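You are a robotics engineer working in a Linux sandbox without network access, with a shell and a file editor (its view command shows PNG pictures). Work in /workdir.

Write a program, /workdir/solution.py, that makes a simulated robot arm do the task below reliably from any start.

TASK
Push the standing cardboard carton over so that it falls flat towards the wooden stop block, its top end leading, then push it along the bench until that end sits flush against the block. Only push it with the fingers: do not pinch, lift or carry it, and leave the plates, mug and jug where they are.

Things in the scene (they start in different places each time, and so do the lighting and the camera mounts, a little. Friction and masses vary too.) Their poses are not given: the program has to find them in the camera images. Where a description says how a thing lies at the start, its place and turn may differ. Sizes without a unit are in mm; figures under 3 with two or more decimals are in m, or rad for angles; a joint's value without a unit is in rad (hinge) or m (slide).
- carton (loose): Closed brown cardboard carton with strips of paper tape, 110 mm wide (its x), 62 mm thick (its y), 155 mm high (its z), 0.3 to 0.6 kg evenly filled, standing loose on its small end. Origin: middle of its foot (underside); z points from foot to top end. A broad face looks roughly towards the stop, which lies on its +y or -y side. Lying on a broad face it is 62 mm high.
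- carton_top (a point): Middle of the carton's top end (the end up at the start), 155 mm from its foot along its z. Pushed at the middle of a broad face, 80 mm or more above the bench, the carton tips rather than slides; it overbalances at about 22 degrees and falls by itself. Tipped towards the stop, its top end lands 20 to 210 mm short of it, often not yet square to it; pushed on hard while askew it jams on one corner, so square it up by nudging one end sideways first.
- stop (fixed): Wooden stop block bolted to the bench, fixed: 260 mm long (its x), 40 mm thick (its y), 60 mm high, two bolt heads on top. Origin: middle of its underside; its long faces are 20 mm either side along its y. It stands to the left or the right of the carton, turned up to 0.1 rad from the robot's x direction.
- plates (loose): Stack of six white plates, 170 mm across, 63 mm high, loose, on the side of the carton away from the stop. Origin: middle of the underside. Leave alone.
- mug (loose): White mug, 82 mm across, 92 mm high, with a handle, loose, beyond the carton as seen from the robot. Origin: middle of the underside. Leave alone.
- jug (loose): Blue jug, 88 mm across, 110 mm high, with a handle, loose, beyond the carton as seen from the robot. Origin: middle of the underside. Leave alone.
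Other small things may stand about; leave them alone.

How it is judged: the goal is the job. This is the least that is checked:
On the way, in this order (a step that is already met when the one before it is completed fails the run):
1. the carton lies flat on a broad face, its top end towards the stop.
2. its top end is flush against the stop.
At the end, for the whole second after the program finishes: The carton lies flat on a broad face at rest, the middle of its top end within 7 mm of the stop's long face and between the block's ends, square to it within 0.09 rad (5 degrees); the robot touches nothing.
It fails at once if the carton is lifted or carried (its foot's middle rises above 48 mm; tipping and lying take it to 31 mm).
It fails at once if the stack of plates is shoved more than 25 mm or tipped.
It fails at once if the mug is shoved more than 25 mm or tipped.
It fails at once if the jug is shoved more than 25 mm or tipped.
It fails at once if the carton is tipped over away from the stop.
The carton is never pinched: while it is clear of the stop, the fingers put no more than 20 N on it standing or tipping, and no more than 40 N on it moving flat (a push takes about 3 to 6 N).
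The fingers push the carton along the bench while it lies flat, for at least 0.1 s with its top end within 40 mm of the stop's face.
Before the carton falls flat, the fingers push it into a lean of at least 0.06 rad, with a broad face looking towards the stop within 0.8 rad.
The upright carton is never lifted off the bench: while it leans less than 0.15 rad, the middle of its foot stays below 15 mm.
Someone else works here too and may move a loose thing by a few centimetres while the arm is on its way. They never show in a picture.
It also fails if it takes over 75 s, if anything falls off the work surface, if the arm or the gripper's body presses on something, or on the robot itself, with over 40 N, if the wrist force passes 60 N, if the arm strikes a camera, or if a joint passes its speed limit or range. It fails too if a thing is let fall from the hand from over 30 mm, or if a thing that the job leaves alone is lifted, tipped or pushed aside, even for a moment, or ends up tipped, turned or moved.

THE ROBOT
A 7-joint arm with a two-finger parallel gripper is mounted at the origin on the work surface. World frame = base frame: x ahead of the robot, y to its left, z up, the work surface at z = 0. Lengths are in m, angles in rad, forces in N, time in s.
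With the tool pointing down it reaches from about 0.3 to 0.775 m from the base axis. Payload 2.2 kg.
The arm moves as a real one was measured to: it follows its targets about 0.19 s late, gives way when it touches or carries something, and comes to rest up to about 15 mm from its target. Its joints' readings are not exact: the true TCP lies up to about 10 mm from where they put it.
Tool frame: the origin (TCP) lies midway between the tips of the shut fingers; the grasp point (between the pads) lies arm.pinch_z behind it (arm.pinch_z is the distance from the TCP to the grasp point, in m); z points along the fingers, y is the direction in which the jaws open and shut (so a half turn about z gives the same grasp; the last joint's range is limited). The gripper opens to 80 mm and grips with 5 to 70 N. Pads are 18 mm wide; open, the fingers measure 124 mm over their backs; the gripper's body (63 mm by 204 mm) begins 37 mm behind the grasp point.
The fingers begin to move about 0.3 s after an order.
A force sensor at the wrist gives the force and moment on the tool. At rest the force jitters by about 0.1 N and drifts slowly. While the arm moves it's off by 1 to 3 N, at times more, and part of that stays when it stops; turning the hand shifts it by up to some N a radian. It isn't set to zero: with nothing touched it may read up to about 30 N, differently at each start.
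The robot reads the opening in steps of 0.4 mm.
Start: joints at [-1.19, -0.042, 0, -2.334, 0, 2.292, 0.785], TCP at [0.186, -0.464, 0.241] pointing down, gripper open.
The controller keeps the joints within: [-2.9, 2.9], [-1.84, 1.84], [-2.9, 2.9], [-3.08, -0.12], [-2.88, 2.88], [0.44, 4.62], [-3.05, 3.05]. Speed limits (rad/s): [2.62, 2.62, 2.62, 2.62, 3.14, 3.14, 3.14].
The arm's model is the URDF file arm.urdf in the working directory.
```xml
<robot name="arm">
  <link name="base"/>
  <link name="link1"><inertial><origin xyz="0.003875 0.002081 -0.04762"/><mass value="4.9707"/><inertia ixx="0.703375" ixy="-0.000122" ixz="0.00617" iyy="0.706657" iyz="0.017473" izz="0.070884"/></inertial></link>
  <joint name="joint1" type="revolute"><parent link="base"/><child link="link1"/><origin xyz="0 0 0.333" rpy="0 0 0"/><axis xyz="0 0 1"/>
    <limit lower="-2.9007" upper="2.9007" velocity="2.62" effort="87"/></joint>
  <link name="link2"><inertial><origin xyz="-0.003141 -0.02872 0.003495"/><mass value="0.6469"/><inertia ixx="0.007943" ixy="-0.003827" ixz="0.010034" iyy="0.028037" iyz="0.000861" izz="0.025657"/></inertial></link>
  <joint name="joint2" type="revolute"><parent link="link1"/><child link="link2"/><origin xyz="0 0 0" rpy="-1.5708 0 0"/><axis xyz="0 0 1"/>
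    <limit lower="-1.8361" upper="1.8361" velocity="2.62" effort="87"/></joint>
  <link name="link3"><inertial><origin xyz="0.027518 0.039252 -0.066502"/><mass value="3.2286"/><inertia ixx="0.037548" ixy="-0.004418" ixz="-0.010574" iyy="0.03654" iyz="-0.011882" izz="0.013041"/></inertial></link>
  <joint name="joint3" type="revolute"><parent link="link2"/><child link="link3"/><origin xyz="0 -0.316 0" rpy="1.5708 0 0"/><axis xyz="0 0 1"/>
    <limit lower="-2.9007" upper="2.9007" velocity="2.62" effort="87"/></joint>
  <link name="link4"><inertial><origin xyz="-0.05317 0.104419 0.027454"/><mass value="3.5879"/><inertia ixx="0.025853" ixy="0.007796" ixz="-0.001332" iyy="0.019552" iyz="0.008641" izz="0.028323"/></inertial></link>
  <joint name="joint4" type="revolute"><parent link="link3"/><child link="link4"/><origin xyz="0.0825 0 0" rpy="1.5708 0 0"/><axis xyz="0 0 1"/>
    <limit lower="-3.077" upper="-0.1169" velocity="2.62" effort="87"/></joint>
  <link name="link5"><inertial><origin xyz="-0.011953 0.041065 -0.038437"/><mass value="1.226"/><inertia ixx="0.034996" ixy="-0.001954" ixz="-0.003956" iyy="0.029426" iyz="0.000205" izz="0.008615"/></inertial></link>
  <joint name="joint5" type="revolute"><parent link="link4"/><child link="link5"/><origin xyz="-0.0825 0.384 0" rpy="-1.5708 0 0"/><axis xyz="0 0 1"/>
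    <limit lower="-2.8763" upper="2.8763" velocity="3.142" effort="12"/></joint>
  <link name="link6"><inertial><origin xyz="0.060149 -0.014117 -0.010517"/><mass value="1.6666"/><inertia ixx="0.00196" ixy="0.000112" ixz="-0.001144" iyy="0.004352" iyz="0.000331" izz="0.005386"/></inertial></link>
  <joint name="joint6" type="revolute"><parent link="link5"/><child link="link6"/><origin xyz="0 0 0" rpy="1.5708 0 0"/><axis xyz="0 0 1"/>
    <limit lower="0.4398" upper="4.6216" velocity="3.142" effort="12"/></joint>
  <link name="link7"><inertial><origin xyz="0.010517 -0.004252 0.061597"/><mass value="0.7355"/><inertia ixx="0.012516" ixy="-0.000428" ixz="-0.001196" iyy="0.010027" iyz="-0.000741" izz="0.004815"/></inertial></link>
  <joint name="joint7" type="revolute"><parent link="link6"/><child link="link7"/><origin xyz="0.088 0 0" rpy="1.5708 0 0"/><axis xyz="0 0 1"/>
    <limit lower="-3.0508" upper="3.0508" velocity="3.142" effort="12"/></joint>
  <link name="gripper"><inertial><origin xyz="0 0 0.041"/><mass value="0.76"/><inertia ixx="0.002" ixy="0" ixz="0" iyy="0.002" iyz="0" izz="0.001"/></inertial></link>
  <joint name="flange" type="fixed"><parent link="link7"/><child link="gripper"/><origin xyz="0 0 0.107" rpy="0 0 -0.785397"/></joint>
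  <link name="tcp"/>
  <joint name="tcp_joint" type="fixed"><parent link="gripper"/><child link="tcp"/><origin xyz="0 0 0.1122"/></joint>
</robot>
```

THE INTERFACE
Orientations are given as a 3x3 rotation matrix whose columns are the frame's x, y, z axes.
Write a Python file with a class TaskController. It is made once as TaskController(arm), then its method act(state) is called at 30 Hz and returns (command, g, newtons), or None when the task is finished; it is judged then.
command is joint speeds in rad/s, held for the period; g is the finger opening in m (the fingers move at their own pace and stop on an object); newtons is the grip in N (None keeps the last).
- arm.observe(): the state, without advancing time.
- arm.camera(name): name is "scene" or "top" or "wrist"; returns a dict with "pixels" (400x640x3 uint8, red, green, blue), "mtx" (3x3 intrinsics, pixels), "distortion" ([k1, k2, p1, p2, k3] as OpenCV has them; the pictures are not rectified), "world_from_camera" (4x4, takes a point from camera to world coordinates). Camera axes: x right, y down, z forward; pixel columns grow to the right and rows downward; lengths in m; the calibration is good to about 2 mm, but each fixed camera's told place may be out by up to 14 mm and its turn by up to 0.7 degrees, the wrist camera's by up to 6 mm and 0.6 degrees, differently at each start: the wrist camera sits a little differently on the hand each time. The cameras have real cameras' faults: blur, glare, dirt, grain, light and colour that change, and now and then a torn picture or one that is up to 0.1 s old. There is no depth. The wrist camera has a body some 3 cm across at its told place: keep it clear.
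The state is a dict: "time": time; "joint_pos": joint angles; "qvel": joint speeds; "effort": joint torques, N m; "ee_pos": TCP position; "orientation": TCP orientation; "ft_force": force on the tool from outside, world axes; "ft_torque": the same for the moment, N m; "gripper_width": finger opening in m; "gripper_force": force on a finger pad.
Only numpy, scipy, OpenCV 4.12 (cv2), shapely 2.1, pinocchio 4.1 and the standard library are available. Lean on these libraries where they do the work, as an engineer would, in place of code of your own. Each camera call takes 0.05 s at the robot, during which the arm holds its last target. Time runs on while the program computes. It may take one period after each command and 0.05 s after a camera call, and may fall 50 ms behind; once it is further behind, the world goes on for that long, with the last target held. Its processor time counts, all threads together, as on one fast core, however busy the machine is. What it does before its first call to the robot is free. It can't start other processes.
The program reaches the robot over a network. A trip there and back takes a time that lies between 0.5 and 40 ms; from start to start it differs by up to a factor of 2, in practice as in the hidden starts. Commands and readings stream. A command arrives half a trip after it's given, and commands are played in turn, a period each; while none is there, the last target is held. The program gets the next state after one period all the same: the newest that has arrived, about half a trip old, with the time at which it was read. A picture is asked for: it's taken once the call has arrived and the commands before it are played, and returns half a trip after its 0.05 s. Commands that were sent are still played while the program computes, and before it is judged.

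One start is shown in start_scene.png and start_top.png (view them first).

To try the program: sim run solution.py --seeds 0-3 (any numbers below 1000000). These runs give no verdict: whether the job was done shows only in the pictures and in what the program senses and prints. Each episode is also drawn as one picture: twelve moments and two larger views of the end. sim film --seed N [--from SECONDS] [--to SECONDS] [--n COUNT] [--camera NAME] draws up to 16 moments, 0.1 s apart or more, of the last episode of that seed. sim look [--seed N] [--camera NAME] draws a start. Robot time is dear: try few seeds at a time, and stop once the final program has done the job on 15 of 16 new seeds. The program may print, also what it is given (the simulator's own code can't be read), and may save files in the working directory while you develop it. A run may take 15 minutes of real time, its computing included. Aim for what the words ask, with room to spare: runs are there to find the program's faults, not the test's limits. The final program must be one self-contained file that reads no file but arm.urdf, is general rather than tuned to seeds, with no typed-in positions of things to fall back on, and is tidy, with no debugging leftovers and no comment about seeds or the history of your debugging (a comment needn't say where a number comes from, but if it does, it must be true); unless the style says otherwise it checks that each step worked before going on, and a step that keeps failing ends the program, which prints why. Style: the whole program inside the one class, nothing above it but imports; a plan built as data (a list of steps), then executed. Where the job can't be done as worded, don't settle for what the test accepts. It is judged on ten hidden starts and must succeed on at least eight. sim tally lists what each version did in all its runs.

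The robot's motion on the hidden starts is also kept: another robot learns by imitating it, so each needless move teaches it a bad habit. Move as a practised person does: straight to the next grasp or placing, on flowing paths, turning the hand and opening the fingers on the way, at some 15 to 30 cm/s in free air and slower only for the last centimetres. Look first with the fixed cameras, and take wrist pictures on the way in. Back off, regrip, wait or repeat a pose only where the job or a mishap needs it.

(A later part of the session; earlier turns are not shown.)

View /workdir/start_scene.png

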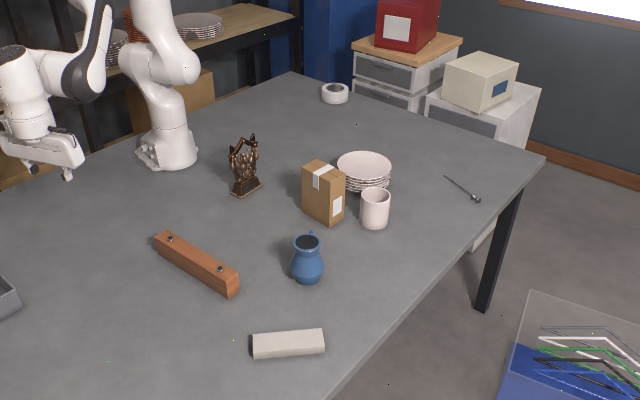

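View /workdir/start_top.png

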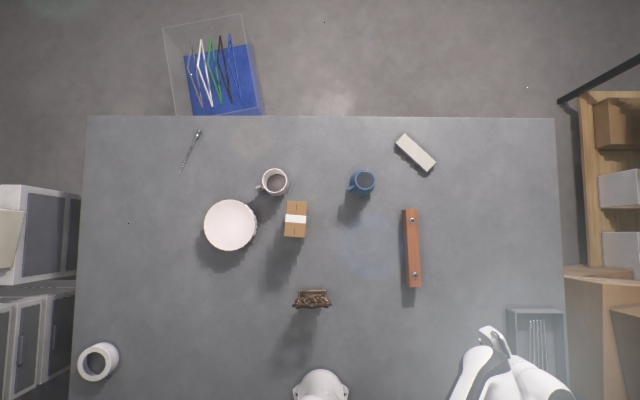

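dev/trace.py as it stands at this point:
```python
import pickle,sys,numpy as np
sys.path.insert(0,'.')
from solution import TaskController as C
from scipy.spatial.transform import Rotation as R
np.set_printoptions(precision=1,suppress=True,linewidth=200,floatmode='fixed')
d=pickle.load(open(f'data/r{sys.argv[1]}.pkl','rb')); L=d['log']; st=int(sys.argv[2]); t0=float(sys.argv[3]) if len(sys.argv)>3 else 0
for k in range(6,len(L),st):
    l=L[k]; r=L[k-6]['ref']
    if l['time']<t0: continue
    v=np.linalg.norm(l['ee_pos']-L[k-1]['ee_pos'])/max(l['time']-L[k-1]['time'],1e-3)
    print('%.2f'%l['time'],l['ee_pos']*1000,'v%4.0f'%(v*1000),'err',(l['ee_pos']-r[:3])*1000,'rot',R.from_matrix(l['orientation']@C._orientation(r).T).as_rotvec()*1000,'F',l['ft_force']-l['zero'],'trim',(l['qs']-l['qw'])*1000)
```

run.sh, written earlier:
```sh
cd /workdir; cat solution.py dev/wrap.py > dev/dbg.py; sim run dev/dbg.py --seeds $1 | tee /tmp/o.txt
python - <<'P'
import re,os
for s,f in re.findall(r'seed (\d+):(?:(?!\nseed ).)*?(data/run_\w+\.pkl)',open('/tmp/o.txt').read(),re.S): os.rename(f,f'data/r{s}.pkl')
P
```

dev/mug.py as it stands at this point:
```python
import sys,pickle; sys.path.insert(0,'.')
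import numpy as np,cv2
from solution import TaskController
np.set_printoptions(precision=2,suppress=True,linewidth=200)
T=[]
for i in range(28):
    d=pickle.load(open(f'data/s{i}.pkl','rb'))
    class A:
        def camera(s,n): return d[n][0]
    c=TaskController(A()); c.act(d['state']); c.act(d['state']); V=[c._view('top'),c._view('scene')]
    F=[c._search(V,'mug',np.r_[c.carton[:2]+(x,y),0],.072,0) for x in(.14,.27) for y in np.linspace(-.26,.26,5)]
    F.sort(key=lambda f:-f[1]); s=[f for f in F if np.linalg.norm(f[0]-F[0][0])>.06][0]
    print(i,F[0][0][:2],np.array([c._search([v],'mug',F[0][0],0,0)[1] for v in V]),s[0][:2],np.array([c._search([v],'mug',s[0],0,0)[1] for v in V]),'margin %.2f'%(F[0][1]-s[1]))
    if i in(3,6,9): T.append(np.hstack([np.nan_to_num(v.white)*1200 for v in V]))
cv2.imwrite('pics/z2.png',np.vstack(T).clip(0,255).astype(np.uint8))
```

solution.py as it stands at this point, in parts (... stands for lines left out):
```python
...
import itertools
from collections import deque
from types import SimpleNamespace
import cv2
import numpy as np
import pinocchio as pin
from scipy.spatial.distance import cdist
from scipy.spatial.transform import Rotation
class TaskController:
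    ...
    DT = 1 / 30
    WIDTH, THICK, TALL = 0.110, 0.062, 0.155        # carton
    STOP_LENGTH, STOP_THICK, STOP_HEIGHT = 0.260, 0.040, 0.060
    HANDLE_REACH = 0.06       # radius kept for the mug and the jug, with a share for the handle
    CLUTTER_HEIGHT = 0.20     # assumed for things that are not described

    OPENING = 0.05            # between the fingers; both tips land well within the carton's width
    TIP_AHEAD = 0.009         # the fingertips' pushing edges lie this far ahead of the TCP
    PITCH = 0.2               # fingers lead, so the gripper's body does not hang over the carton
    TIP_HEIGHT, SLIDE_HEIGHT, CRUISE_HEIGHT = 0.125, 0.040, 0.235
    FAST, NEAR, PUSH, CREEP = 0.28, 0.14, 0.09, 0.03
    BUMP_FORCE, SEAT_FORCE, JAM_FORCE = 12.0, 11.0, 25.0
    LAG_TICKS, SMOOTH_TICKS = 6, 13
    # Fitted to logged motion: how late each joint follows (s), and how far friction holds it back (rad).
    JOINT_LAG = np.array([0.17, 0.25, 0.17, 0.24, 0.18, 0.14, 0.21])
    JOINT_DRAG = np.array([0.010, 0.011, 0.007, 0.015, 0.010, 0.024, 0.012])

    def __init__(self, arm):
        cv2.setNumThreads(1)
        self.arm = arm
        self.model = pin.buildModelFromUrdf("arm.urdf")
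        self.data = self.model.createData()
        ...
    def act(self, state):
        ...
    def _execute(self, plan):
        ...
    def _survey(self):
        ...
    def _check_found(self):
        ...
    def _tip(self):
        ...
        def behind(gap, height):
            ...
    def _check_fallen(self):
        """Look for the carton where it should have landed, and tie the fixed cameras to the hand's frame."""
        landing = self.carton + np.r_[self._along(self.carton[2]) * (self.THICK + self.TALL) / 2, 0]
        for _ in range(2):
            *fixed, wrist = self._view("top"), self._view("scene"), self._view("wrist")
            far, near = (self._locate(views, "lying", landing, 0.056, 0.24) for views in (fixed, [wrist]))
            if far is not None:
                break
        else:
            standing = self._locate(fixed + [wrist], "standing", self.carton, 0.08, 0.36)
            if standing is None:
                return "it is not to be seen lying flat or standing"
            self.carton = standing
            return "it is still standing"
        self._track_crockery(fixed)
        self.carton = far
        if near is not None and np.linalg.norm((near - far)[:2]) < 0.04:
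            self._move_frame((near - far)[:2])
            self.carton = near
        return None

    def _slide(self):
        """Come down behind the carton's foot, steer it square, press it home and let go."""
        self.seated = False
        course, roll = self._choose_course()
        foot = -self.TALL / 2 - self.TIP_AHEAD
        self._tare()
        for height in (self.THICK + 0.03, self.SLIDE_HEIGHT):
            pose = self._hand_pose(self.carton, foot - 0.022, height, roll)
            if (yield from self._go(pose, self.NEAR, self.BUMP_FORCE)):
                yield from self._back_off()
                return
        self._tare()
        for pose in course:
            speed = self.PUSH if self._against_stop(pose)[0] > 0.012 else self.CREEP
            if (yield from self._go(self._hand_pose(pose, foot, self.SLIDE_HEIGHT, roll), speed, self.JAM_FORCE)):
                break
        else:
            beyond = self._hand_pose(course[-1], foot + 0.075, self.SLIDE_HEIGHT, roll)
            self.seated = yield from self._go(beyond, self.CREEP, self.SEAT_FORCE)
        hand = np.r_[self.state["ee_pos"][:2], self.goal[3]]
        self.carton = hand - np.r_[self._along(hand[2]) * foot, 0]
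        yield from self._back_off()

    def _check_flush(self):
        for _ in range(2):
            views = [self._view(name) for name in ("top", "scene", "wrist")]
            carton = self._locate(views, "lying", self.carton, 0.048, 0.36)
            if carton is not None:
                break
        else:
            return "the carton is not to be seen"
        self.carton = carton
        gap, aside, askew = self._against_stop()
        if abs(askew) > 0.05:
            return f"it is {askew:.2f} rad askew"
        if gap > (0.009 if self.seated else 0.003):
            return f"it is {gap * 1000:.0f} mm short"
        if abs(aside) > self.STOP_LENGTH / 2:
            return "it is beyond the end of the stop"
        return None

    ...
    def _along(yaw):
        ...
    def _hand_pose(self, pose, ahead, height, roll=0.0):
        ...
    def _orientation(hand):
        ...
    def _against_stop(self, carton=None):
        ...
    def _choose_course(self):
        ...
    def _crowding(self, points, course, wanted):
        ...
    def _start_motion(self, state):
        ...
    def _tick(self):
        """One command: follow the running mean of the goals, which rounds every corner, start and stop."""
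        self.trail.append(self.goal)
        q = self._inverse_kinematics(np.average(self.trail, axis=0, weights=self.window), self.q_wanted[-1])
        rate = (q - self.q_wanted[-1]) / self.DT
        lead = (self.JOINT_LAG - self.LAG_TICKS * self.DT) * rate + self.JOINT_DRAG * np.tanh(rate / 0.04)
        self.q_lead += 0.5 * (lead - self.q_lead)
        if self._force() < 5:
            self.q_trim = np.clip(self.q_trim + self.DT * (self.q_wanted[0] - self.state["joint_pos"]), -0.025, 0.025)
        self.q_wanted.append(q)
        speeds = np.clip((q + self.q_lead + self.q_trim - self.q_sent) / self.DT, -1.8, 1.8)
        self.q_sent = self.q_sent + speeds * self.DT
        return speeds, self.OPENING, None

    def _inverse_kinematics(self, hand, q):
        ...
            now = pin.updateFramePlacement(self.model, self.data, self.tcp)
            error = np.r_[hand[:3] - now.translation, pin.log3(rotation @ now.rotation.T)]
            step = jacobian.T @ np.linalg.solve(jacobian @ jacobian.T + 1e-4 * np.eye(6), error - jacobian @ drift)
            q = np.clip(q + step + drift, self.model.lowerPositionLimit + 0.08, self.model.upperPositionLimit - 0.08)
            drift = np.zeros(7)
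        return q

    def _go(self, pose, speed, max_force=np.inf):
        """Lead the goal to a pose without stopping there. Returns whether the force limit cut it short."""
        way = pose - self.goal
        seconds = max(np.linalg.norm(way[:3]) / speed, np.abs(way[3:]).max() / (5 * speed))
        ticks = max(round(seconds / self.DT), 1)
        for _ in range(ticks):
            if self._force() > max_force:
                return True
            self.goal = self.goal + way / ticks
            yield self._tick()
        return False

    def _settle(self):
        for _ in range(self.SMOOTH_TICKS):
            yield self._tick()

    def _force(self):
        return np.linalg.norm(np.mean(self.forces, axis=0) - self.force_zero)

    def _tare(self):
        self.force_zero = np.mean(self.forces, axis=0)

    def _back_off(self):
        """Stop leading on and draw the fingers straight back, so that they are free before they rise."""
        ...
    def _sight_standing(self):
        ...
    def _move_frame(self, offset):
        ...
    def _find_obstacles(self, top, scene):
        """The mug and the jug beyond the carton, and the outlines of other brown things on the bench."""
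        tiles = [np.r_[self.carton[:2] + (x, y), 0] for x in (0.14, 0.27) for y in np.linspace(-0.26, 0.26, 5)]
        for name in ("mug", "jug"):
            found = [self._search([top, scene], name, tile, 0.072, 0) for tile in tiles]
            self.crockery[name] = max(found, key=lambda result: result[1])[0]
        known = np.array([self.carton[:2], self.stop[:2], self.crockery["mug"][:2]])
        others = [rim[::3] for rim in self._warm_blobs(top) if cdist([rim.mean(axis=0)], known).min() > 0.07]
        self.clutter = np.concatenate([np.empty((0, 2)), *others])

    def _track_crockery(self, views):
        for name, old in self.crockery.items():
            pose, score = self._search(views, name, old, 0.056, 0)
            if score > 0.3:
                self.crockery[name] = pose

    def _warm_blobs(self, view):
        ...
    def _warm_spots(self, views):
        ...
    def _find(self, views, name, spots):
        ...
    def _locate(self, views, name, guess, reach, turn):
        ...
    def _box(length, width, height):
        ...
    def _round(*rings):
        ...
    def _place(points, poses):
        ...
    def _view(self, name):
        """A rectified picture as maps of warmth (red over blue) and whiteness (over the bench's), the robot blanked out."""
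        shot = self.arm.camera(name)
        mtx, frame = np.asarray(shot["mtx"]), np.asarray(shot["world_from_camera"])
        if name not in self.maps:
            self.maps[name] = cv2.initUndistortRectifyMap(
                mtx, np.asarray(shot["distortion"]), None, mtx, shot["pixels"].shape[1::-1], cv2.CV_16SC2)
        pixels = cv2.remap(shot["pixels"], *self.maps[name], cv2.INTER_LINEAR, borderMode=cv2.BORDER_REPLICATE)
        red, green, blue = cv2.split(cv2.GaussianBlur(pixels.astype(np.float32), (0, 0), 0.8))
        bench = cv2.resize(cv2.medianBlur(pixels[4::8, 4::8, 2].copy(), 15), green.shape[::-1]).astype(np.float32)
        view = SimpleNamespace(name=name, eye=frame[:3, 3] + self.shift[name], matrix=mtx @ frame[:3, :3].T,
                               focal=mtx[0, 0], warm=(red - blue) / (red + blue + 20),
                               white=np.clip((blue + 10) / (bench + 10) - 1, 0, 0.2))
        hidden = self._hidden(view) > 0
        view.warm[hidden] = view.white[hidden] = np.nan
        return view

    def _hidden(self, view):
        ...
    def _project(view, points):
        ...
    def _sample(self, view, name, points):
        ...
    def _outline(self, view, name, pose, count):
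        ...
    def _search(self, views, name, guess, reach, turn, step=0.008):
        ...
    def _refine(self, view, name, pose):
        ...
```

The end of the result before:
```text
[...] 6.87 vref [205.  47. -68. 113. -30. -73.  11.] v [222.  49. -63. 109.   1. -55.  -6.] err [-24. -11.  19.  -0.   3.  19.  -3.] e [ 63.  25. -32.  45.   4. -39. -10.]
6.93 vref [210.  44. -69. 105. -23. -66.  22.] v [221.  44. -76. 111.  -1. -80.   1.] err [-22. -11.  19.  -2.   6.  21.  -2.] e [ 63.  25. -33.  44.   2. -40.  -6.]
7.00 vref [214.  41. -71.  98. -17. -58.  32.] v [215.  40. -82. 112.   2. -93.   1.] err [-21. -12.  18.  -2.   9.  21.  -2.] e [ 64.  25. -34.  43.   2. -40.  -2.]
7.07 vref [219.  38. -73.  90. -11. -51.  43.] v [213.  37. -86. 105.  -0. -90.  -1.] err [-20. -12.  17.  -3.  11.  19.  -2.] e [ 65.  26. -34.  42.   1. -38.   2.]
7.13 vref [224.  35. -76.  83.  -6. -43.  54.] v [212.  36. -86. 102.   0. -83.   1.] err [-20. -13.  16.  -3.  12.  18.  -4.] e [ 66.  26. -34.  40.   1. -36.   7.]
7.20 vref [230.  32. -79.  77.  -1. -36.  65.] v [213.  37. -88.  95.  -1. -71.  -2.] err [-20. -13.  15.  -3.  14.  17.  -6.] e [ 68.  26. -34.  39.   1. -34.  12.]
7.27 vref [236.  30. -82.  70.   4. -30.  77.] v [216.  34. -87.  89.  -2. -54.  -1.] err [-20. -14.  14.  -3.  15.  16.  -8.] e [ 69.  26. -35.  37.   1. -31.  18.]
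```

```bash
cd /workdir; cat > dev/ident2.py <<'E'
import pickle,sys,numpy as np
from scipy.optimize import least_squares
np.set_printoptions(precision=4,suppress=True,linewidth=200)
h=1/120
def load(seed):
    L=pickle.load(open(f'data/r{seed}.pkl','rb'))['log']
    t=np.array([l['time'] for l in L]); q=np.array([l['joint_pos'] for l in L]); qs=np.array([l['qs'] for l in L])
    F=np.array([np.linalg.norm(l['ft_force']-l['zero']) for l in L]); end=t[-1]-2.4
    # command k is played during the period before state k+1
    tt=np.arange(0,end,h); kt=np.c_[t[1:]-1/30,t[1:]].ravel(); kq=np.stack([np.r_[qs[:1],qs[:-2]],qs[:-1]],1).reshape(-1,7)
    kt=np.maximum.accumulate(kt)
    return t[t<end],q[t<end],tt,kt,kq
D=[load(s) for s in sys.argv[1:]]
def sim(p,j,d):
    t,q,tt,kt,kq=d; dl,t1,t2,f,c,g=p
    u=np.interp(tt-dl,kt,kq[:,j]); u=u+c+g*(u-u[0]); x=u[0]; y=q[0,j]; out=np.empty(len(tt)); a1=1-np.exp(-h/t1); a2=1-np.exp(-h/t2)
    for i,ui in enumerate(u.tolist()):
        x+=a1*(ui-x); e=x-y
        y+=a2*(e-max(-f,min(f,e))); out[i]=y
    return np.interp(t,tt,out)-q[:,j]
for j in range(7):
    r=least_squares(lambda p:np.concatenate([sim(p,j,d) for d in D]),[.05,.06,.08,.01,0,0],bounds=([0,.005,.005,0,-.05,-.1],[.3,.4,.4,.06,.05,.1]),x_scale=[.05,.05,.05,.01,.01,.01])
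    print(j,r.x,'lag %.3f'%r.x[:3].sum(),'rms',np.array([np.std(sim(r.x,j,d)) for d in D]),'mean',np.array([np.mean(sim(r.x,j,d)) for d in D]))
E
python dev/ident2.py 0 5 10 21 25
```

```text
0 [ 0.133   0.0184  0.0478  0.0112  0.0073 -0.0119] lag 0.199 rms [0.0039 0.0044 0.0041 0.0054 0.0044] mean [-0.0006  0.0006 -0.0005  0.002  -0.0014]
1 [ 0.1163  0.0709  0.082   0.0137  0.011  -0.0016] lag 0.269 rms [0.005  0.0055 0.0055 0.0073 0.0058] mean [-0.0008 -0.0014 -0.0008  0.0024  0.0006]
2 [0.0319 0.0835 0.0827 0.0047 0.004  0.049 ] lag 0.198 rms [0.0043 0.003  0.0044 0.0076 0.0052] mean [-0.0003  0.0003 -0.0009  0.0015 -0.0007]
3 [ 0.1187  0.005   0.1336  0.0156  0.0023 -0.0018] lag 0.257 rms [0.0061 0.0054 0.0053 0.0081 0.0061] mean [-0.0012 -0.0028  0.0015  0.0018  0.0009]
4 [ 0.0802  0.0801  0.043   0.0175 -0.0017 -0.0064] lag 0.203 rms [0.002  0.0034 0.0021 0.0038 0.0016] mean [ 0.0008 -0.0009  0.0008  0.0001 -0.0007]
5 [ 0.1151  0.0238  0.044   0.0234  0.002  -0.0032] lag 0.183 rms [0.0062 0.0048 0.0064 0.0043 0.0044] mean [-0.0013  0.0021 -0.0012  0.      0.0005]
6 [0.0605 0.0391 0.1094 0.0161 0.0024 0.0044] lag 0.209 rms [0.0062 0.0044 0.0063 0.0044 0.0049] mean [-0.0001 -0.0001 -0.0007 -0.0001  0.0011]
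```

```bash
cd /workdir; python - <<'E'
s=open('solution.py').read()
def rep(a,b):
    global s
    assert s.count(a)==1,a
    s=s.replace(a,b)
rep("[0.17, 0.25, 0.17, 0.24, 0.18, 0.14, 0.21]","[0.20, 0.27, 0.20, 0.26, 0.20, 0.18, 0.21]")
rep("[0.010, 0.011, 0.007, 0.015, 0.010, 0.024, 0.012]","[0.011, 0.014, 0.005, 0.016, 0.018, 0.023, 0.016]")
rep("0.125, 0.040, 0.235","0.125, 0.035, 0.235")
rep("seconds = max(np.linalg.norm(way[:3]) / speed, np.abs(way[3:]).max() / (5 * speed))\n        ticks = max(round(seconds / self.DT), 1)",
"length = max(np.linalg.norm(way[:3]), np.abs(way[3:] * self.TURN_RADII).max())\n        ticks = max(round(length / speed / self.DT), 1)")
rep("    BUMP_FORCE,","    TURN_RADII = np.array([0.2, 0.35, 0.35])        # turn a change of yaw, pitch and roll into a distance\n    BUMP_FORCE,")
rep('''    def _force(self):
        return np.linalg.norm(np.mean(self.forces, axis=0) - self.force_zero)
''','''    def _force(self):
        return np.mean(self.forces, axis=0) - self.force_zero
''')
rep("if self._force() < 5:","if np.linalg.norm(self._force()) < 5:")
rep('''def _go(self, pose, speed, max_force=np.inf):
        """Lead the goal to a pose without stopping there. Returns whether the force limit cut it short."""''','''def _go(self, pose, speed, max_force=np.inf, max_push=np.inf):
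        """Lead the goal to a pose without stopping there. Returns whether a force limit cut it short."""''')
rep('''            if self._force() > max_force:
''','''            force = self._force()
            if np.linalg.norm(force) > max_force or -force[:2] @ self._along(self.goal[3]) > max_push:
''')
rep("self.CREEP, self.SEAT_FORCE)","self.CREEP, self.JAM_FORCE, self.SEAT_FORCE)")
rep('''        bench = cv2.resize(cv2.medianBlur(pixels[4::8, 4::8, 2].copy(), 15), green.shape[::-1]).astype(np.float32)
''','''        bench = cv2.resize(cv2.medianBlur(pixels[4::8, 4::8, 1].copy(), 15), green.shape[::-1])
        bright = np.clip((green + 10) / (bench + 10.0) - 1, 0, 0.2).astype(np.float32)
        mug_size = round(0.085 * mtx[0, 0] / np.linalg.norm(frame[:3, 3] - [0.7, 0, 0])) | 1
''')
rep("white=np.clip((blue + 10) / (bench + 10) - 1, 0, 0.2))","white=bright)")
open('solution.py','w').write(s)
E
cat > dev/mug.py <<'E'
import sys,pickle; sys.path.insert(0,'.')
import numpy as np,cv2
from solution import TaskController
np.set_printoptions(precision=2,suppress=True,linewidth=200)
R={}
for i in range(28):
  for k in (0,1):
    d=pickle.load(open(f'data/s{i}.pkl','rb'))
    class A:
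        def camera(s,n): return d[n][k]
    c=TaskController(A()); c.act(d['state']); c.act(d['state']); V=[c._view('top'),c._view('scene')]; W=[np.nan_to_num(v.white) for v in V]
    for kk in (0,15,21,27,33):
      for step in (.008,.006):
        for v,w in zip(V,W): v.white=cv2.morphologyEx(w,cv2.MORPH_TOPHAT,np.ones((kk,kk))) if kk else w
        F=[c._search(V,'mug',np.r_[c.carton[:2]+(x,y),0],.072,0,step) for x in(.14,.27) for y in np.linspace(-.26,.26,5)]
        F.sort(key=lambda f:-f[1]); s=[f for f in F if np.linalg.norm(f[0]-F[0][0])>.06][0]
        R.setdefault((kk,step),[]).append([*F[0][0][:2],F[0][1]-s[1]])
M=np.median([np.array(r)[:,:2] for r in R.values()],0)
for k,r in R.items():
    r=np.array(r); e=np.linalg.norm(r[:,:2]-M,axis=1); print(k,'wrong',np.where(e>.02)[0]//2,np.sort(r[:,2])[:8],np.median(r[:,2]).round(2))
E
python dev/mug.py
```

```text
(0, 0.008) wrong [] [0.04 0.04 0.05 0.06 0.07 0.08 0.13 0.14] 0.27
(0, 0.006) wrong [] [0.08 0.09 0.13 0.13 0.14 0.14 0.15 0.16] 0.29
(15, 0.008) wrong [] [0.01 0.04 0.1  0.1  0.12 0.14 0.16 0.16] 0.28
(15, 0.006) wrong [] [0.03 0.05 0.08 0.1  0.12 0.13 0.15 0.16] 0.29
(21, 0.008) wrong [] [0.1  0.13 0.14 0.16 0.16 0.16 0.17 0.19] 0.3
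(21, 0.006) wrong [] [0.11 0.15 0.17 0.18 0.2  0.2  0.2  0.21] 0.31
(27, 0.008) wrong [] [0.13 0.16 0.17 0.17 0.17 0.19 0.19 0.21] 0.32
(27, 0.006) wrong [] [0.18 0.2  0.21 0.21 0.21 0.21 0.21 0.21] 0.31
(33, 0.008) wrong [] [0.12 0.13 0.13 0.16 0.17 0.18 0.19 0.19] 0.3
(33, 0.006) wrong [] [0.18 0.18 0.18 0.19 0.19 0.21 0.21 0.21] 0.31
```

```bash
cd /workdir; python - <<'E'
s=open('solution.py').read()
def rep(a,b):
    global s
    assert s.count(a)==1,a
    s=s.replace(a,b)
rep('''        mug_size = round(0.085 * mtx[0, 0] / np.linalg.norm(frame[:3, 3] - [0.7, 0, 0])) | 1
''','''        white = cv2.morphologyEx(bright, cv2.MORPH_TOPHAT, np.ones((27, 27)))       # drops broad patches: the plates
''')
rep("white=bright)","white=white)")
rep("name, tile, 0.072, 0)","name, tile, 0.072, 0, 0.006)")
rep('''name, old, 0.056, 0)
            if score > 0.3:''','''name, old, 0.06, 0, 0.006)
            if score > 0.25:''')
rep('''            if far is not None:
                break
        else:
            standing =''','''            if far is not None and near is not None and np.linalg.norm((near - far)[:2]) < 0.045:
                break
        if far is None and near is None:
            standing =''')
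rep('''        self.carton = far
        if near is not None and np.linalg.norm((near - far)[:2]) < 0.04:
            self._move_frame((near - far)[:2])
            self.carton = near
        return None
''','''        self.carton = far if near is None else near
        if far is not None:
            self._move_frame((self.carton - far)[:2])
        return None
''')
rep('''        for _ in range(2):
            views = [self._view(name) for name in ("top", "scene", "wrist")]
            carton = self._locate(views, "lying", self.carton, 0.048, 0.36)
''','''        for reach, turn in ((0.04, 0.24), (0.12, 0.84)):
            views = [self._view(name) for name in ("top", "scene", "wrist")]
            carton = self._locate(views, "lying", self.carton, reach, turn)
''')
open('solution.py','w').write(s)
E
bash dev/run.sh 21,22,24,27,9,11,8,13 | grep -v -e "^    0.03" -e drawn -e printed
```

```text
seed 21: ran (12.72 s, 0.2 s of it while the program computed)
  peaks (forces smoothed over 0.04 s; joint_speed as a share of its limit): {'wrist_N': 13.31, 'joint_speed': 0.26}
    2.59 standing ['wrist'] [ 0.569 -0.002  1.318] [ 0.004 -0.016  0.003]
    3.05 standing ['wrist'] [ 0.569 -0.001  1.327] [0.001 0.001 0.009]
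    5.08 lying ['top', 'scene'] [0.594 0.125 1.308] [-0.001  0.02  -0.02 ]
    5.08 lying ['wrist'] [0.598 0.11  1.34 ] [0.003 0.006 0.013]
      course [ 0.147 -0.041 -0.156] -> [ 0.021 -0.026  0.   ] roll -0.3 {'mug': array([0.715, 0.129]), 'jug': array([ 0.739, -0.095])}
    9.54   back off True [ -0.337 -11.277   5.933] by hand [ 0.004 -0.029 -0.   ]
    11.11 lying ['top', 'scene', 'wrist'] [0.6   0.251 1.512] [-0.008 -0.     0.015]
    Done: gap 5.1 mm, -19 mm off the stop's middle, 0.015 rad off square.
    data/run_a59ae7.pkl
seed 22: ran (12.76 s, 0.22 s of it while the program computed)
  peaks (forces smoothed over 0.04 s; joint_speed as a share of its limit): {'wrist_N': 14.34, 'joint_speed': 0.24}
    2.57 standing ['wrist'] [0.523 0.01  1.726] [ 0.008 -0.002  0.029]
    3.02 standing ['wrist'] [0.524 0.011 1.728] [0.001 0.001 0.002]
    5.05 lying ['top', 'scene'] [0.5   0.126 1.717] [-0.007  0.008 -0.011]
    5.05 lying ['wrist'] [0.507 0.125 1.744] [0.    0.007 0.016]
      course [0.173 0.092 0.117] -> [0.022 0.065 0.   ] roll -0.15 {'mug': array([0.699, 0.092]), 'jug': array([ 0.769, -0.132])}
    9.59   back off True [  1.303 -11.497   5.324] by hand [ 0.003  0.061 -0.   ]
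    11.16 lying ['top', 'scene', 'wrist'] [0.513 0.298 1.656] [-0.007  0.003  0.029]
    Done: gap -0.3 mm, 70 mm off the stop's middle, 0.029 rad off square.
    data/run_f03b0f.pkl
seed 24: ran (13.24 s, 0.23 s of it while the program computed)
  peaks (forces smoothed over 0.04 s; joint_speed as a share of its limit): {'wrist_N': 15.03, 'joint_speed': 0.22}; upsets: ['carton was moved 35 mm at 2.5 s']
    3.21 standing ['wrist'] [0.528 0.001 4.607] [-0.025 -0.022 -0.02 ]
    3.80 standing ['wrist'] [0.528 0.003 4.605] [ 0.     0.001 -0.002]
    5.79 lying ['top', 'scene'] [ 0.507 -0.102  4.576] [-0.01   0.004 -0.029]
    5.79 lying ['wrist'] [ 0.514 -0.109  4.585] [-0.003 -0.004 -0.02 ]
      course [ 0.132 -0.062 -0.051] -> [ 0.02  -0.053  0.   ] roll 0.0 {'mug': array([ 0.718, -0.084]), 'jug': array([0.718, 0.086])}
    10.07   back off True [-3.576 11.654  6.527] by hand [-0.005 -0.055  0.   ]
    11.64 lying ['top', 'scene', 'wrist'] [ 0.505 -0.243  4.63 ] [-0.001  0.003 -0.006]
    Done: gap -2.0 mm, -57 mm off the stop's middle, -0.006 rad off square.
    data/run_379408.pkl
seed 27: ran (12.22 s, 0.29 s of it while the program computed)
  peaks (forces smoothed over 0.04 s; joint_speed as a share of its limit): {'wrist_N': 12.73, 'joint_speed': 0.23}; upsets: ['carton was moved 32 mm at 2.4 s']
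    3.24 standing ['wrist'] [ 0.593 -0.02   4.713] [-0.03   0.012 -0.002]
    3.77 standing ['wrist'] [ 0.593 -0.019  4.708] [ 0.     0.001 -0.005]
    5.78 lying ['top', 'scene'] [ 0.591 -0.128  4.677] [-0.002 -0.    -0.031]
    5.78 lying ['wrist'] [ 0.589 -0.134  4.664] [-0.003 -0.006 -0.044]
      course [0.075 0.064 0.008] -> [0.021 0.053 0.   ] roll 0.0 {'mug': array([ 0.803, -0.138]), 'jug': array([0.713, 0.11 ])}
    9.06   back off True [-0.427 11.265  2.335] by hand [0.003 0.056 0.   ]
    10.62 lying ['top', 'scene', 'wrist'] [ 0.58  -0.208  4.647] [ 0.002 -0.003 -0.009]
    Done: gap 0.5 mm, 58 mm off the stop's middle, -0.009 rad off square.
    data/run_e8bd1a.pkl
seed 9: ran (13.27 s, 0.21 s of it while the program computed)
  peaks (forces smoothed over 0.04 s; joint_speed as a share of its limit): {'wrist_N': 12.19, 'joint_speed': 0.23}; upsets: ['carton was moved 22 mm at 3.0 s']
    2.73 standing ['wrist'] [ 0.583 -0.021  1.846] [ 0.002 -0.019  0.026]
    3.20 standing ['wrist'] [ 0.564 -0.031  1.851] [-0.018 -0.01   0.005]
    5.33 lying ['top', 'scene'] [0.533 0.095 1.834] [-0.002  0.022 -0.017]
    5.33 lying ['wrist'] [0.535 0.078 1.853] [0.001 0.005 0.002]
      course [0.192 0.011 0.197] -> [0.021 0.028 0.   ] roll 0.0 {'mug': array([ 0.729, -0.108]), 'jug': array([0.753, 0.122])}
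    10.10   back off True [  1.006 -11.17    1.098] by hand [-0.004  0.029 -0.   ]
    11.63 lying ['top', 'scene', 'wrist'] [0.481 0.267 1.67 ] [-0.003 -0.002  0.014]
    Done: gap -2.3 mm, 34 mm off the stop's middle, 0.014 rad off square.
    data/run_a3b420.pkl
seed 11: ran (12.28 s, 0.14 s of it while the program computed)
  peaks (forces smoothed over 0.04 s; joint_speed as a share of its limit): {'wrist_N': 16.41, 'joint_speed': 0.21}
    2.42 standing ['wrist'] [0.488 0.038 1.662] [0.012 0.007 0.005]
    2.92 standing ['wrist'] [0.489 0.039 1.664] [0.001 0.001 0.002]
    4.96 lying ['top', 'scene'] [0.467 0.142 1.658] [-0.012 -0.005 -0.005]
    4.96 lying ['wrist'] [0.481 0.152 1.669] [0.002 0.005 0.005]
      course [ 0.133 -0.011  0.17 ] -> [ 0.021 -0.001  0.   ] roll 0.0 {'mug': array([ 0.761, -0.172]), 'jug': array([0.713, 0.17 ])}
    9.08   back off True [ -3.414 -11.      6.583] by hand [ 0.001 -0.001 -0.   ]
    10.65 lying ['top', 'scene', 'wrist'] [0.47  0.291 1.511] [0.003 0.006 0.012]
    Done: gap -5.1 mm, -2 mm off the stop's middle, 0.012 rad off square.
    data/run_3975eb.pkl
seed 8: ran (12.82 s, 0.23 s of it while the program computed)
  peaks (forces smoothed over 0.04 s; joint_speed as a share of its limit): {'wrist_N': 12.42, 'joint_speed': 0.24}; upsets: ['carton was moved 16 mm at 3.4 s']
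    2.91 standing ['wrist'] [0.562 0.107 1.62 ] [-0.013  0.017  0.007]
    3.44 standing ['wrist'] [0.572 0.12  1.62 ] [0.01  0.013 0.   ]
    5.64 lying ['top', 'scene'] [0.579 0.226 1.584] [ 0.012 -0.002 -0.037]
    5.64 lying ['wrist'] [0.569 0.236 1.618] [ 0.002  0.008 -0.002]
      course [ 0.01  -0.012  0.08 ] -> [ 0.004 -0.013  0.   ] roll -0.3 {'mug': array([ 0.723, -0.112]), 'jug': array([0.747, 0.13 ])}
    9.63   back off True [  1.055 -11.178   1.275] by hand [-0.006 -0.017 -0.   ]
    11.20 lying ['top', 'scene', 'wrist'] [0.565 0.255 1.55 ] [-0.004  0.003  0.011]
    Done: gap -8.6 mm, -12 mm off the stop's middle, 0.011 rad off square.
    data/run_2a0d9a.pkl
seed 13: ran (13.29 s, 0.19 s of it while the program computed)
  peaks (forces smoothed over 0.04 s; joint_speed as a share of its limit): {'wrist_N': 12.72, 'joint_speed': 0.25}; upsets: ['carton was moved 32 mm at 2.4 s']
    3.18 standing ['wrist'] [0.495 0.013 4.86 ] [-0.013 -0.041  0.013]
    3.85 standing ['wrist'] [0.496 0.016 4.86 ] [ 0.     0.003 -0.001]
    5.84 lying ['top', 'scene'] [ 0.505 -0.085  4.82 ] [-0.007  0.006 -0.04 ]
    5.84 lying ['wrist'] [ 0.508 -0.096  4.824] [-0.003 -0.005 -0.036]
      course [ 0.172 -0.032  0.217] -> [ 0.021 -0.016  0.   ] roll 0.15 {'mug': array([ 0.712, -0.081]), 'jug': array([0.758, 0.155])}
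    10.16   back off True [-0.84  11.365  6.467] by hand [ 0.002 -0.014  0.   ]
    11.69 lying ['top', 'scene', 'wrist'] [ 0.516 -0.268  4.598] [-0.009 -0.002 -0.009]
    Done: gap -0.4 mm, -24 mm off the stop's middle, -0.009 rad off square.
    data/run_2a4ee0.pkl
8 run
```

```bash
cd /workdir; python dev/shots.py 8 11 21; python - <<'E'
import pickle,numpy as np
np.set_printoptions(precision=3,suppress=True,linewidth=220)
for s,t in ((24,2.5),(27,2.4),(9,3.0),(8,3.4),(13,2.4)):
    d=pickle.load(open(f'data/r{s}.pkl','rb')); L=d['log']; l=min(L,key=lambda l:abs(l['time']-t)); c=d['fits'][1][4]
    print(s,l['ee_pos'],l['ee_pos']-np.r_[c[:2],0],[np.linalg.norm(l['ee_pos']-np.r_[c[:2],z]).round(3) for z in (0,.0775,.155)],[(round(x[0],2),x[3]['ee_pos'][2].round(3)) for x in d['shots'][2:4]])
E
python dev/trace.py 21 4 3 | cut -c1-105
```

View /workdir/pics/z.png

```text
24 [ 0.454 -0.054  0.24 ] [-0.099 -0.078  0.24 ] [np.float64(0.271), np.float64(0.205), np.float64(0.152)] [(3.21, np.float64(0.231)), (3.8, np.float64(0.158))]
27 [ 0.471 -0.125  0.24 ] [-0.152 -0.093  0.24 ] [np.float64(0.298), np.float64(0.241), np.float64(0.197)] [(3.24, np.float64(0.23)), (3.77, np.float64(0.161))]
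9 [ 0.593 -0.09   0.193] [ 0.013 -0.087  0.193] [np.float64(0.212), np.float64(0.145), np.float64(0.096)] [(2.73, np.float64(0.23)), (3.2, np.float64(0.168))]
8 [0.564 0.004 0.164] [-0.011 -0.086  0.164] [np.float64(0.186), np.float64(0.123), np.float64(0.087)] [(2.91, np.float64(0.231)), (3.44, np.float64(0.161))]
13 [ 0.399 -0.057  0.244] [-0.109 -0.111  0.244] [np.float64(0.29), np.float64(0.228), np.float64(0.18)] [(3.18, np.float64(0.232)), (3.85, np.float64(0.155))]
3.18 [537.6 -73.6 156.3] v  86 err [ -7.7  -5.1 -15.0] rot [ 0.1 22.2  0.1] F [ 1.8 -1.0  0.2] trim [  8.
3.32 [543.0 -72.1 148.9] v  68 err [-5.3 -4.9 -4.1] rot [-1.7 12.7 -1.3] F [ 1.6 -2.0  1.6] trim [  8.8  
3.45 [549.1 -70.5 141.4] v  76 err [-2.3 -5.9  4.8] rot [-3.4  1.6 -5.8] F [ 0.8 -0.7  0.5] trim [ 10.1  
3.58 [555.0 -65.2 135.2] v  78 err [ 0.3 -7.9  7.8] rot [-3.5 -6.5 -8.6] F [ 1.7 -1.3 -0.3] trim [ 11.6 -
3.72 [559.7 -54.5 134.4] v 100 err [ 1.7 -8.5  8.9] rot [-2.3 -9.0 -5.2] F [ 1.6 -0.9  0.6] trim [ 13.2 -
3.85 [566.1 -41.0 138.8] v 121 err [ 5.2 -6.7 11.1] rot [ -3.3 -16.2  -0.2] F [ 0.0 -3.7 -0.0] trim [ 14.
3.98 [570.7 -28.8 143.5] v  98 err [ 7.0 -5.8 11.9] rot [ -5.9 -22.5   2.7] F [ 0.6 -1.4  3.4] trim [ 15.
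4.12 [573.5 -17.3 146.3] v  90 err [ 6.9 -5.7 11.2] rot [ -7.4 -24.6   3.6] F [ 1.4 -3.5  2.6] trim [ 16.
4.25 [575.0  -5.5 147.3] v  91 err [ 5.5 -5.7  9.8] rot [ -7.8 -23.1   3.4] F [ 2.4 -2.0  1.5] trim [ 17.
4.38 [574.9   7.2 146.4] v  98 err [ 2.5 -4.8  7.6] rot [ -7.1 -17.7   3.4] F [ 1.2 -1.6  1.3] trim [ 17.
4.52 [575.5  20.2 143.9] v  99 err [ 0.1 -3.8  5.0] rot [ -5.5 -10.8   3.7] F [ 2.3 -1.8  1.5] trim [ 17.
4.65 [575.9  30.9 140.7] v  69 err [-1.9 -2.8  2.5] rot [-1.8 -4.4  4.7] F [1.1 0.8 0.5] trim [ -0.5 -18.
4.78 [574.1  29.0 137.5] v  78 err [-3.0 -1.8  0.4] rot [ 0.0  2.0 -3.4] F [ 1.6 -0.5  2.0] trim [ -2.7 -
4.92 [571.3  11.4 134.2] v 152 err [-2.1 -4.4 -1.7] rot [ -2.3   5.0 -14.7] F [0.3 0.4 1.9] trim [  7.7 -
5.05 [569.2  -4.2 132.2] v  82 err [-1.4 -8.8 -3.0] rot [ -4.3   4.4 -16.7] F [ 1.2 -1.8  0.9] trim [ 16.
5.38 [569.2   0.6 132.2] v  21 err [-0.7 -1.4 -2.8] rot [-4.6  2.7 -0.7] F [0.4 1.1 0.1] trim [ 16.0  -5.
5.51 [569.2   2.1 132.2] v   7 err [-0.7  0.1 -2.7] rot [-3.2  3.3  0.2] F [ 0.3  1.1 -0.4] trim [ 15.0  
5.64 [566.7   3.3 129.6] v  47 err [-3.4  1.2 -3.4] rot [ 3.9 16.6  1.9] F [1.3 1.6 0.5] trim [ 12.8   6.
5.78 [561.8   4.6 120.5] v  96 err [-8.7  2.2 -6.6] rot [ 9.4 36.9  4.1] F [ 2.8 -0.2 -0.8] trim [  5.4  
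5.91 [558.0   4.8 107.6] v  98 err [-13.1   2.0 -11.7] rot [10.5 50.1  2.1] F [-0.3  0.3 -0.8] trim [ -3.
6.04 [557.4   2.1  96.8] v  75 err [-14.3  -1.2 -14.8] rot [ 7.7 52.6 -4.6] F [-1.6 -0.6 -1.0] trim [ -5.
6.17 [559.0  -0.3  89.3] v  52 err [-13.2  -3.9 -14.4] rot [ 5.2 49.7 -9.0] F [-1.5  1.8 -0.7] trim [ -6.
6.31 [561.5  -0.3  83.1] v  52 err [-11.3  -4.3 -11.9] rot [ 4.2 44.8 -9.7] F [-1.1  1.1 -1.1] trim [ -6.
6.44 [568.0   0.1  77.9] v  67 err [-5.1 -4.2 -3.8] rot [ -0.3  23.1 -10.2] F [ 0.3 -0.8  1.0] trim [ -7.
6.58 [573.9   0.1  68.9] v  93 err [ 0.7 -4.2  5.4] rot [ -2.4   2.6 -10.4] F [1.9 0.4 0.6] trim [  2.9  
6.71 [577.4   0.6  55.3] v 108 err [ 4.1 -4.6  9.3] rot [-3.7 -6.5 -8.8] F [ 0.9 -1.7  0.5] trim [11.4  5
6.84 [581.3   7.4  45.3] v  90 err [ 6.5 -4.0  8.9] rot [ -0.3 -10.8  -9.7] F [ 0.9 -1.0 -0.1] trim [ 10.
6.97 [585.3  19.5  43.2] v 113 err [ 7.9 -3.1  8.2] rot [  5.8 -12.8  -1.3] F [ 1.2 -0.0 -1.1] trim [ 10.
7.11 [588.2  34.0  44.3] v 106 err [ 8.0 -0.7  9.3] rot [  7.4 -16.9   5.7] F [ 0.7 -1.6 -1.7] trim [ 11.
7.24 [589.4  47.4  44.1] v  96 err [6.6 0.5 9.1] rot [  5.3 -18.4   8.3] F [ 1.7 -2.1 -0.2] trim [ 13.6  
7.38 [591.1  59.1  44.0] v  87 err [5.8 0.1 9.0] rot [  2.1 -20.9   7.7] F [ 1.6 -4.0  1.9] trim [ 15.1  
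7.51 [592.8  70.3  43.8] v  84 err [ 5.2 -1.0  8.8] rot [ -0.1 -21.9   6.1] F [ 1.0 -3.1  2.0] trim [ 16.
7.64 [594.5  81.5  43.8] v  87 err [ 4.9 -2.0  8.8] rot [ -0.6 -21.2   4.7] F [ 1.0 -2.8  2.7] trim [ 17.
7.78 [596.1  93.2  43.8] v  89 err [ 4.6 -2.6  8.8] rot [ -0.4 -20.1   3.4] F [ 0.8 -3.6  3.7] trim [ 19.
7.91 [597.4 105.3  43.5] v  93 err [ 4.2 -2.8  8.5] rot [  0.1 -18.4   2.4] F [ 1.6 -2.6  3.4] trim [ 20.
8.04 [598.2 117.7  42.5] v  95 err [ 3.4 -2.7  7.5] rot [  0.8 -15.8   1.6] F [ 0.4 -3.7  2.4] trim [ 20.
8.18 [598.6 130.3  41.2] v  94 err [ 2.6 -2.5  6.2] rot [  1.3 -13.0   0.5] F [ 2.3 -3.0  3.5] trim [ 21.
8.31 [599.2 141.6  40.2] v  77 err [ 2.1 -2.3  5.2] rot [  1.5 -12.1  -2.0] F [ 1.8 -2.6  2.1] trim [ 22.
8.44 [599.6 149.1  40.1] v  44 err [ 1.9 -1.9  5.1] rot [  0.5 -13.7  -4.6] F [ 1.0 -3.1  2.1] trim [ 22.
8.57 [599.7 152.7  40.1] v  21 err [ 1.7 -2.5  5.1] rot [ -1.3 -14.6  -5.5] F [ 1.3 -3.3  3.0] trim [ 22.
8.71 [599.9 155.2  40.1] v  20 err [ 1.6 -4.0  5.1] rot [ -2.6 -14.2  -5.7] F [ 1.3 -3.4  2.4] trim [ 22.
8.84 [600.0 158.6  39.9] v  28 err [ 1.5 -4.6  4.9] rot [ -2.8 -12.4  -4.7] F [ 0.7 -3.8  2.9] trim [ 23.
8.97 [600.1 163.0  39.3] v  35 err [ 1.2 -4.2  4.3] rot [ -2.6 -10.4  -3.2] F [ 1.2 -3.3  3.1] trim [ 23.
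9.11 [600.5 164.1  39.1] v   3 err [ 1.3 -7.1  4.1] rot [ -6.0 -10.0  -3.6] F [-0.1 -6.5  4.7] trim [ 23.
9.24 [600.7 164.3  39.2] v   3 err [  1.2 -10.8   4.2] rot [-9.5 -9.8 -3.8] F [-0.1 -7.6  4.6] trim [ 23.
9.38 [601.2 164.6  39.3] v   4 err [  1.4 -14.6   4.3] rot [-13.3 -10.3  -3.7] F [-0.2 -9.4  5.2] trim [ 
9.51 [601.7 164.8  39.3] v   5 err [  1.6 -18.3   4.3] rot [-17.3 -11.0  -3.2] F [ -0.2 -11.3   5.9] trim
9.64 [601.8 164.9  39.4] v   1 err [  1.4 -22.2   4.4] rot [-21.3 -10.8  -2.9] F [ -1.3 -12.2   6.7] trim
9.78 [601.8 164.7  39.4] v   2 err [  1.3 -24.3   4.4] rot [-22.8 -11.3  -3.0] F [-1.0 -9.3  6.3] trim [ 
9.91 [601.8 164.1  39.3] v   5 err [  1.4 -20.3   4.3] rot [-20.7 -10.4  -8.2] F [ 1.4 -4.2  3.1] trim [ 
10.04 [600.7 162.4  38.2] v  35 err [ 0.6 -8.3  3.2] rot [-14.2  -6.6 -11.0] F [1.5 0.3 0.0] trim [  2.2 
10.18 [598.6 152.6  34.9] v 105 err [-1.1 -0.1 -0.2] rot [-10.1   1.1  -9.8] F [ 0.7 -1.8  1.1] trim [  1
10.31 [598.8 137.0  32.9] v 119 err [-0.5 -0.2 -4.9] rot [-10.0   6.0  -9.0] F [ 0.7 -1.4 -0.3] trim [ 18
10.44 [602.1 130.0  41.3] v 110 err [ 2.9 -0.5 -8.6] rot [ -4.0   5.6 -10.0] F [ 1.2 -1.9 -0.5] trim [ 17
10.57 [605.5 135.9  62.0] v 182 err [ 6.4  6.0 -6.3] rot [ 8.0 -3.3  3.3] F [ 1.9  0.3 -0.9] trim [ 16.4 
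10.71 [606.6 140.2  85.7] v 176 err [ 7.4 10.3 -1.7] rot [13.2 -9.5 14.8] F [ 1.0 -1.0  1.3] trim [ 16.6 
10.84 [605.6 140.6 107.2] v 152 err [ 6.4 10.7  0.7] rot [ 13.6 -10.3  17.5] F [ 0.7 -0.6  0.2] trim [ 16
10.97 [603.6 139.0 124.5] v 115 err [4.5 9.1 0.5] rot [12.3 -7.0 16.2] F [0.0 0.0 1.2] trim [  8.1 -13.1 
11.11 [602.0 136.3 134.3] v  55 err [2.9 6.4 0.8] rot [11.1 -4.0 11.4] F [ 1.2 -1.0  1.3] trim [ 2.5 -1.0
```

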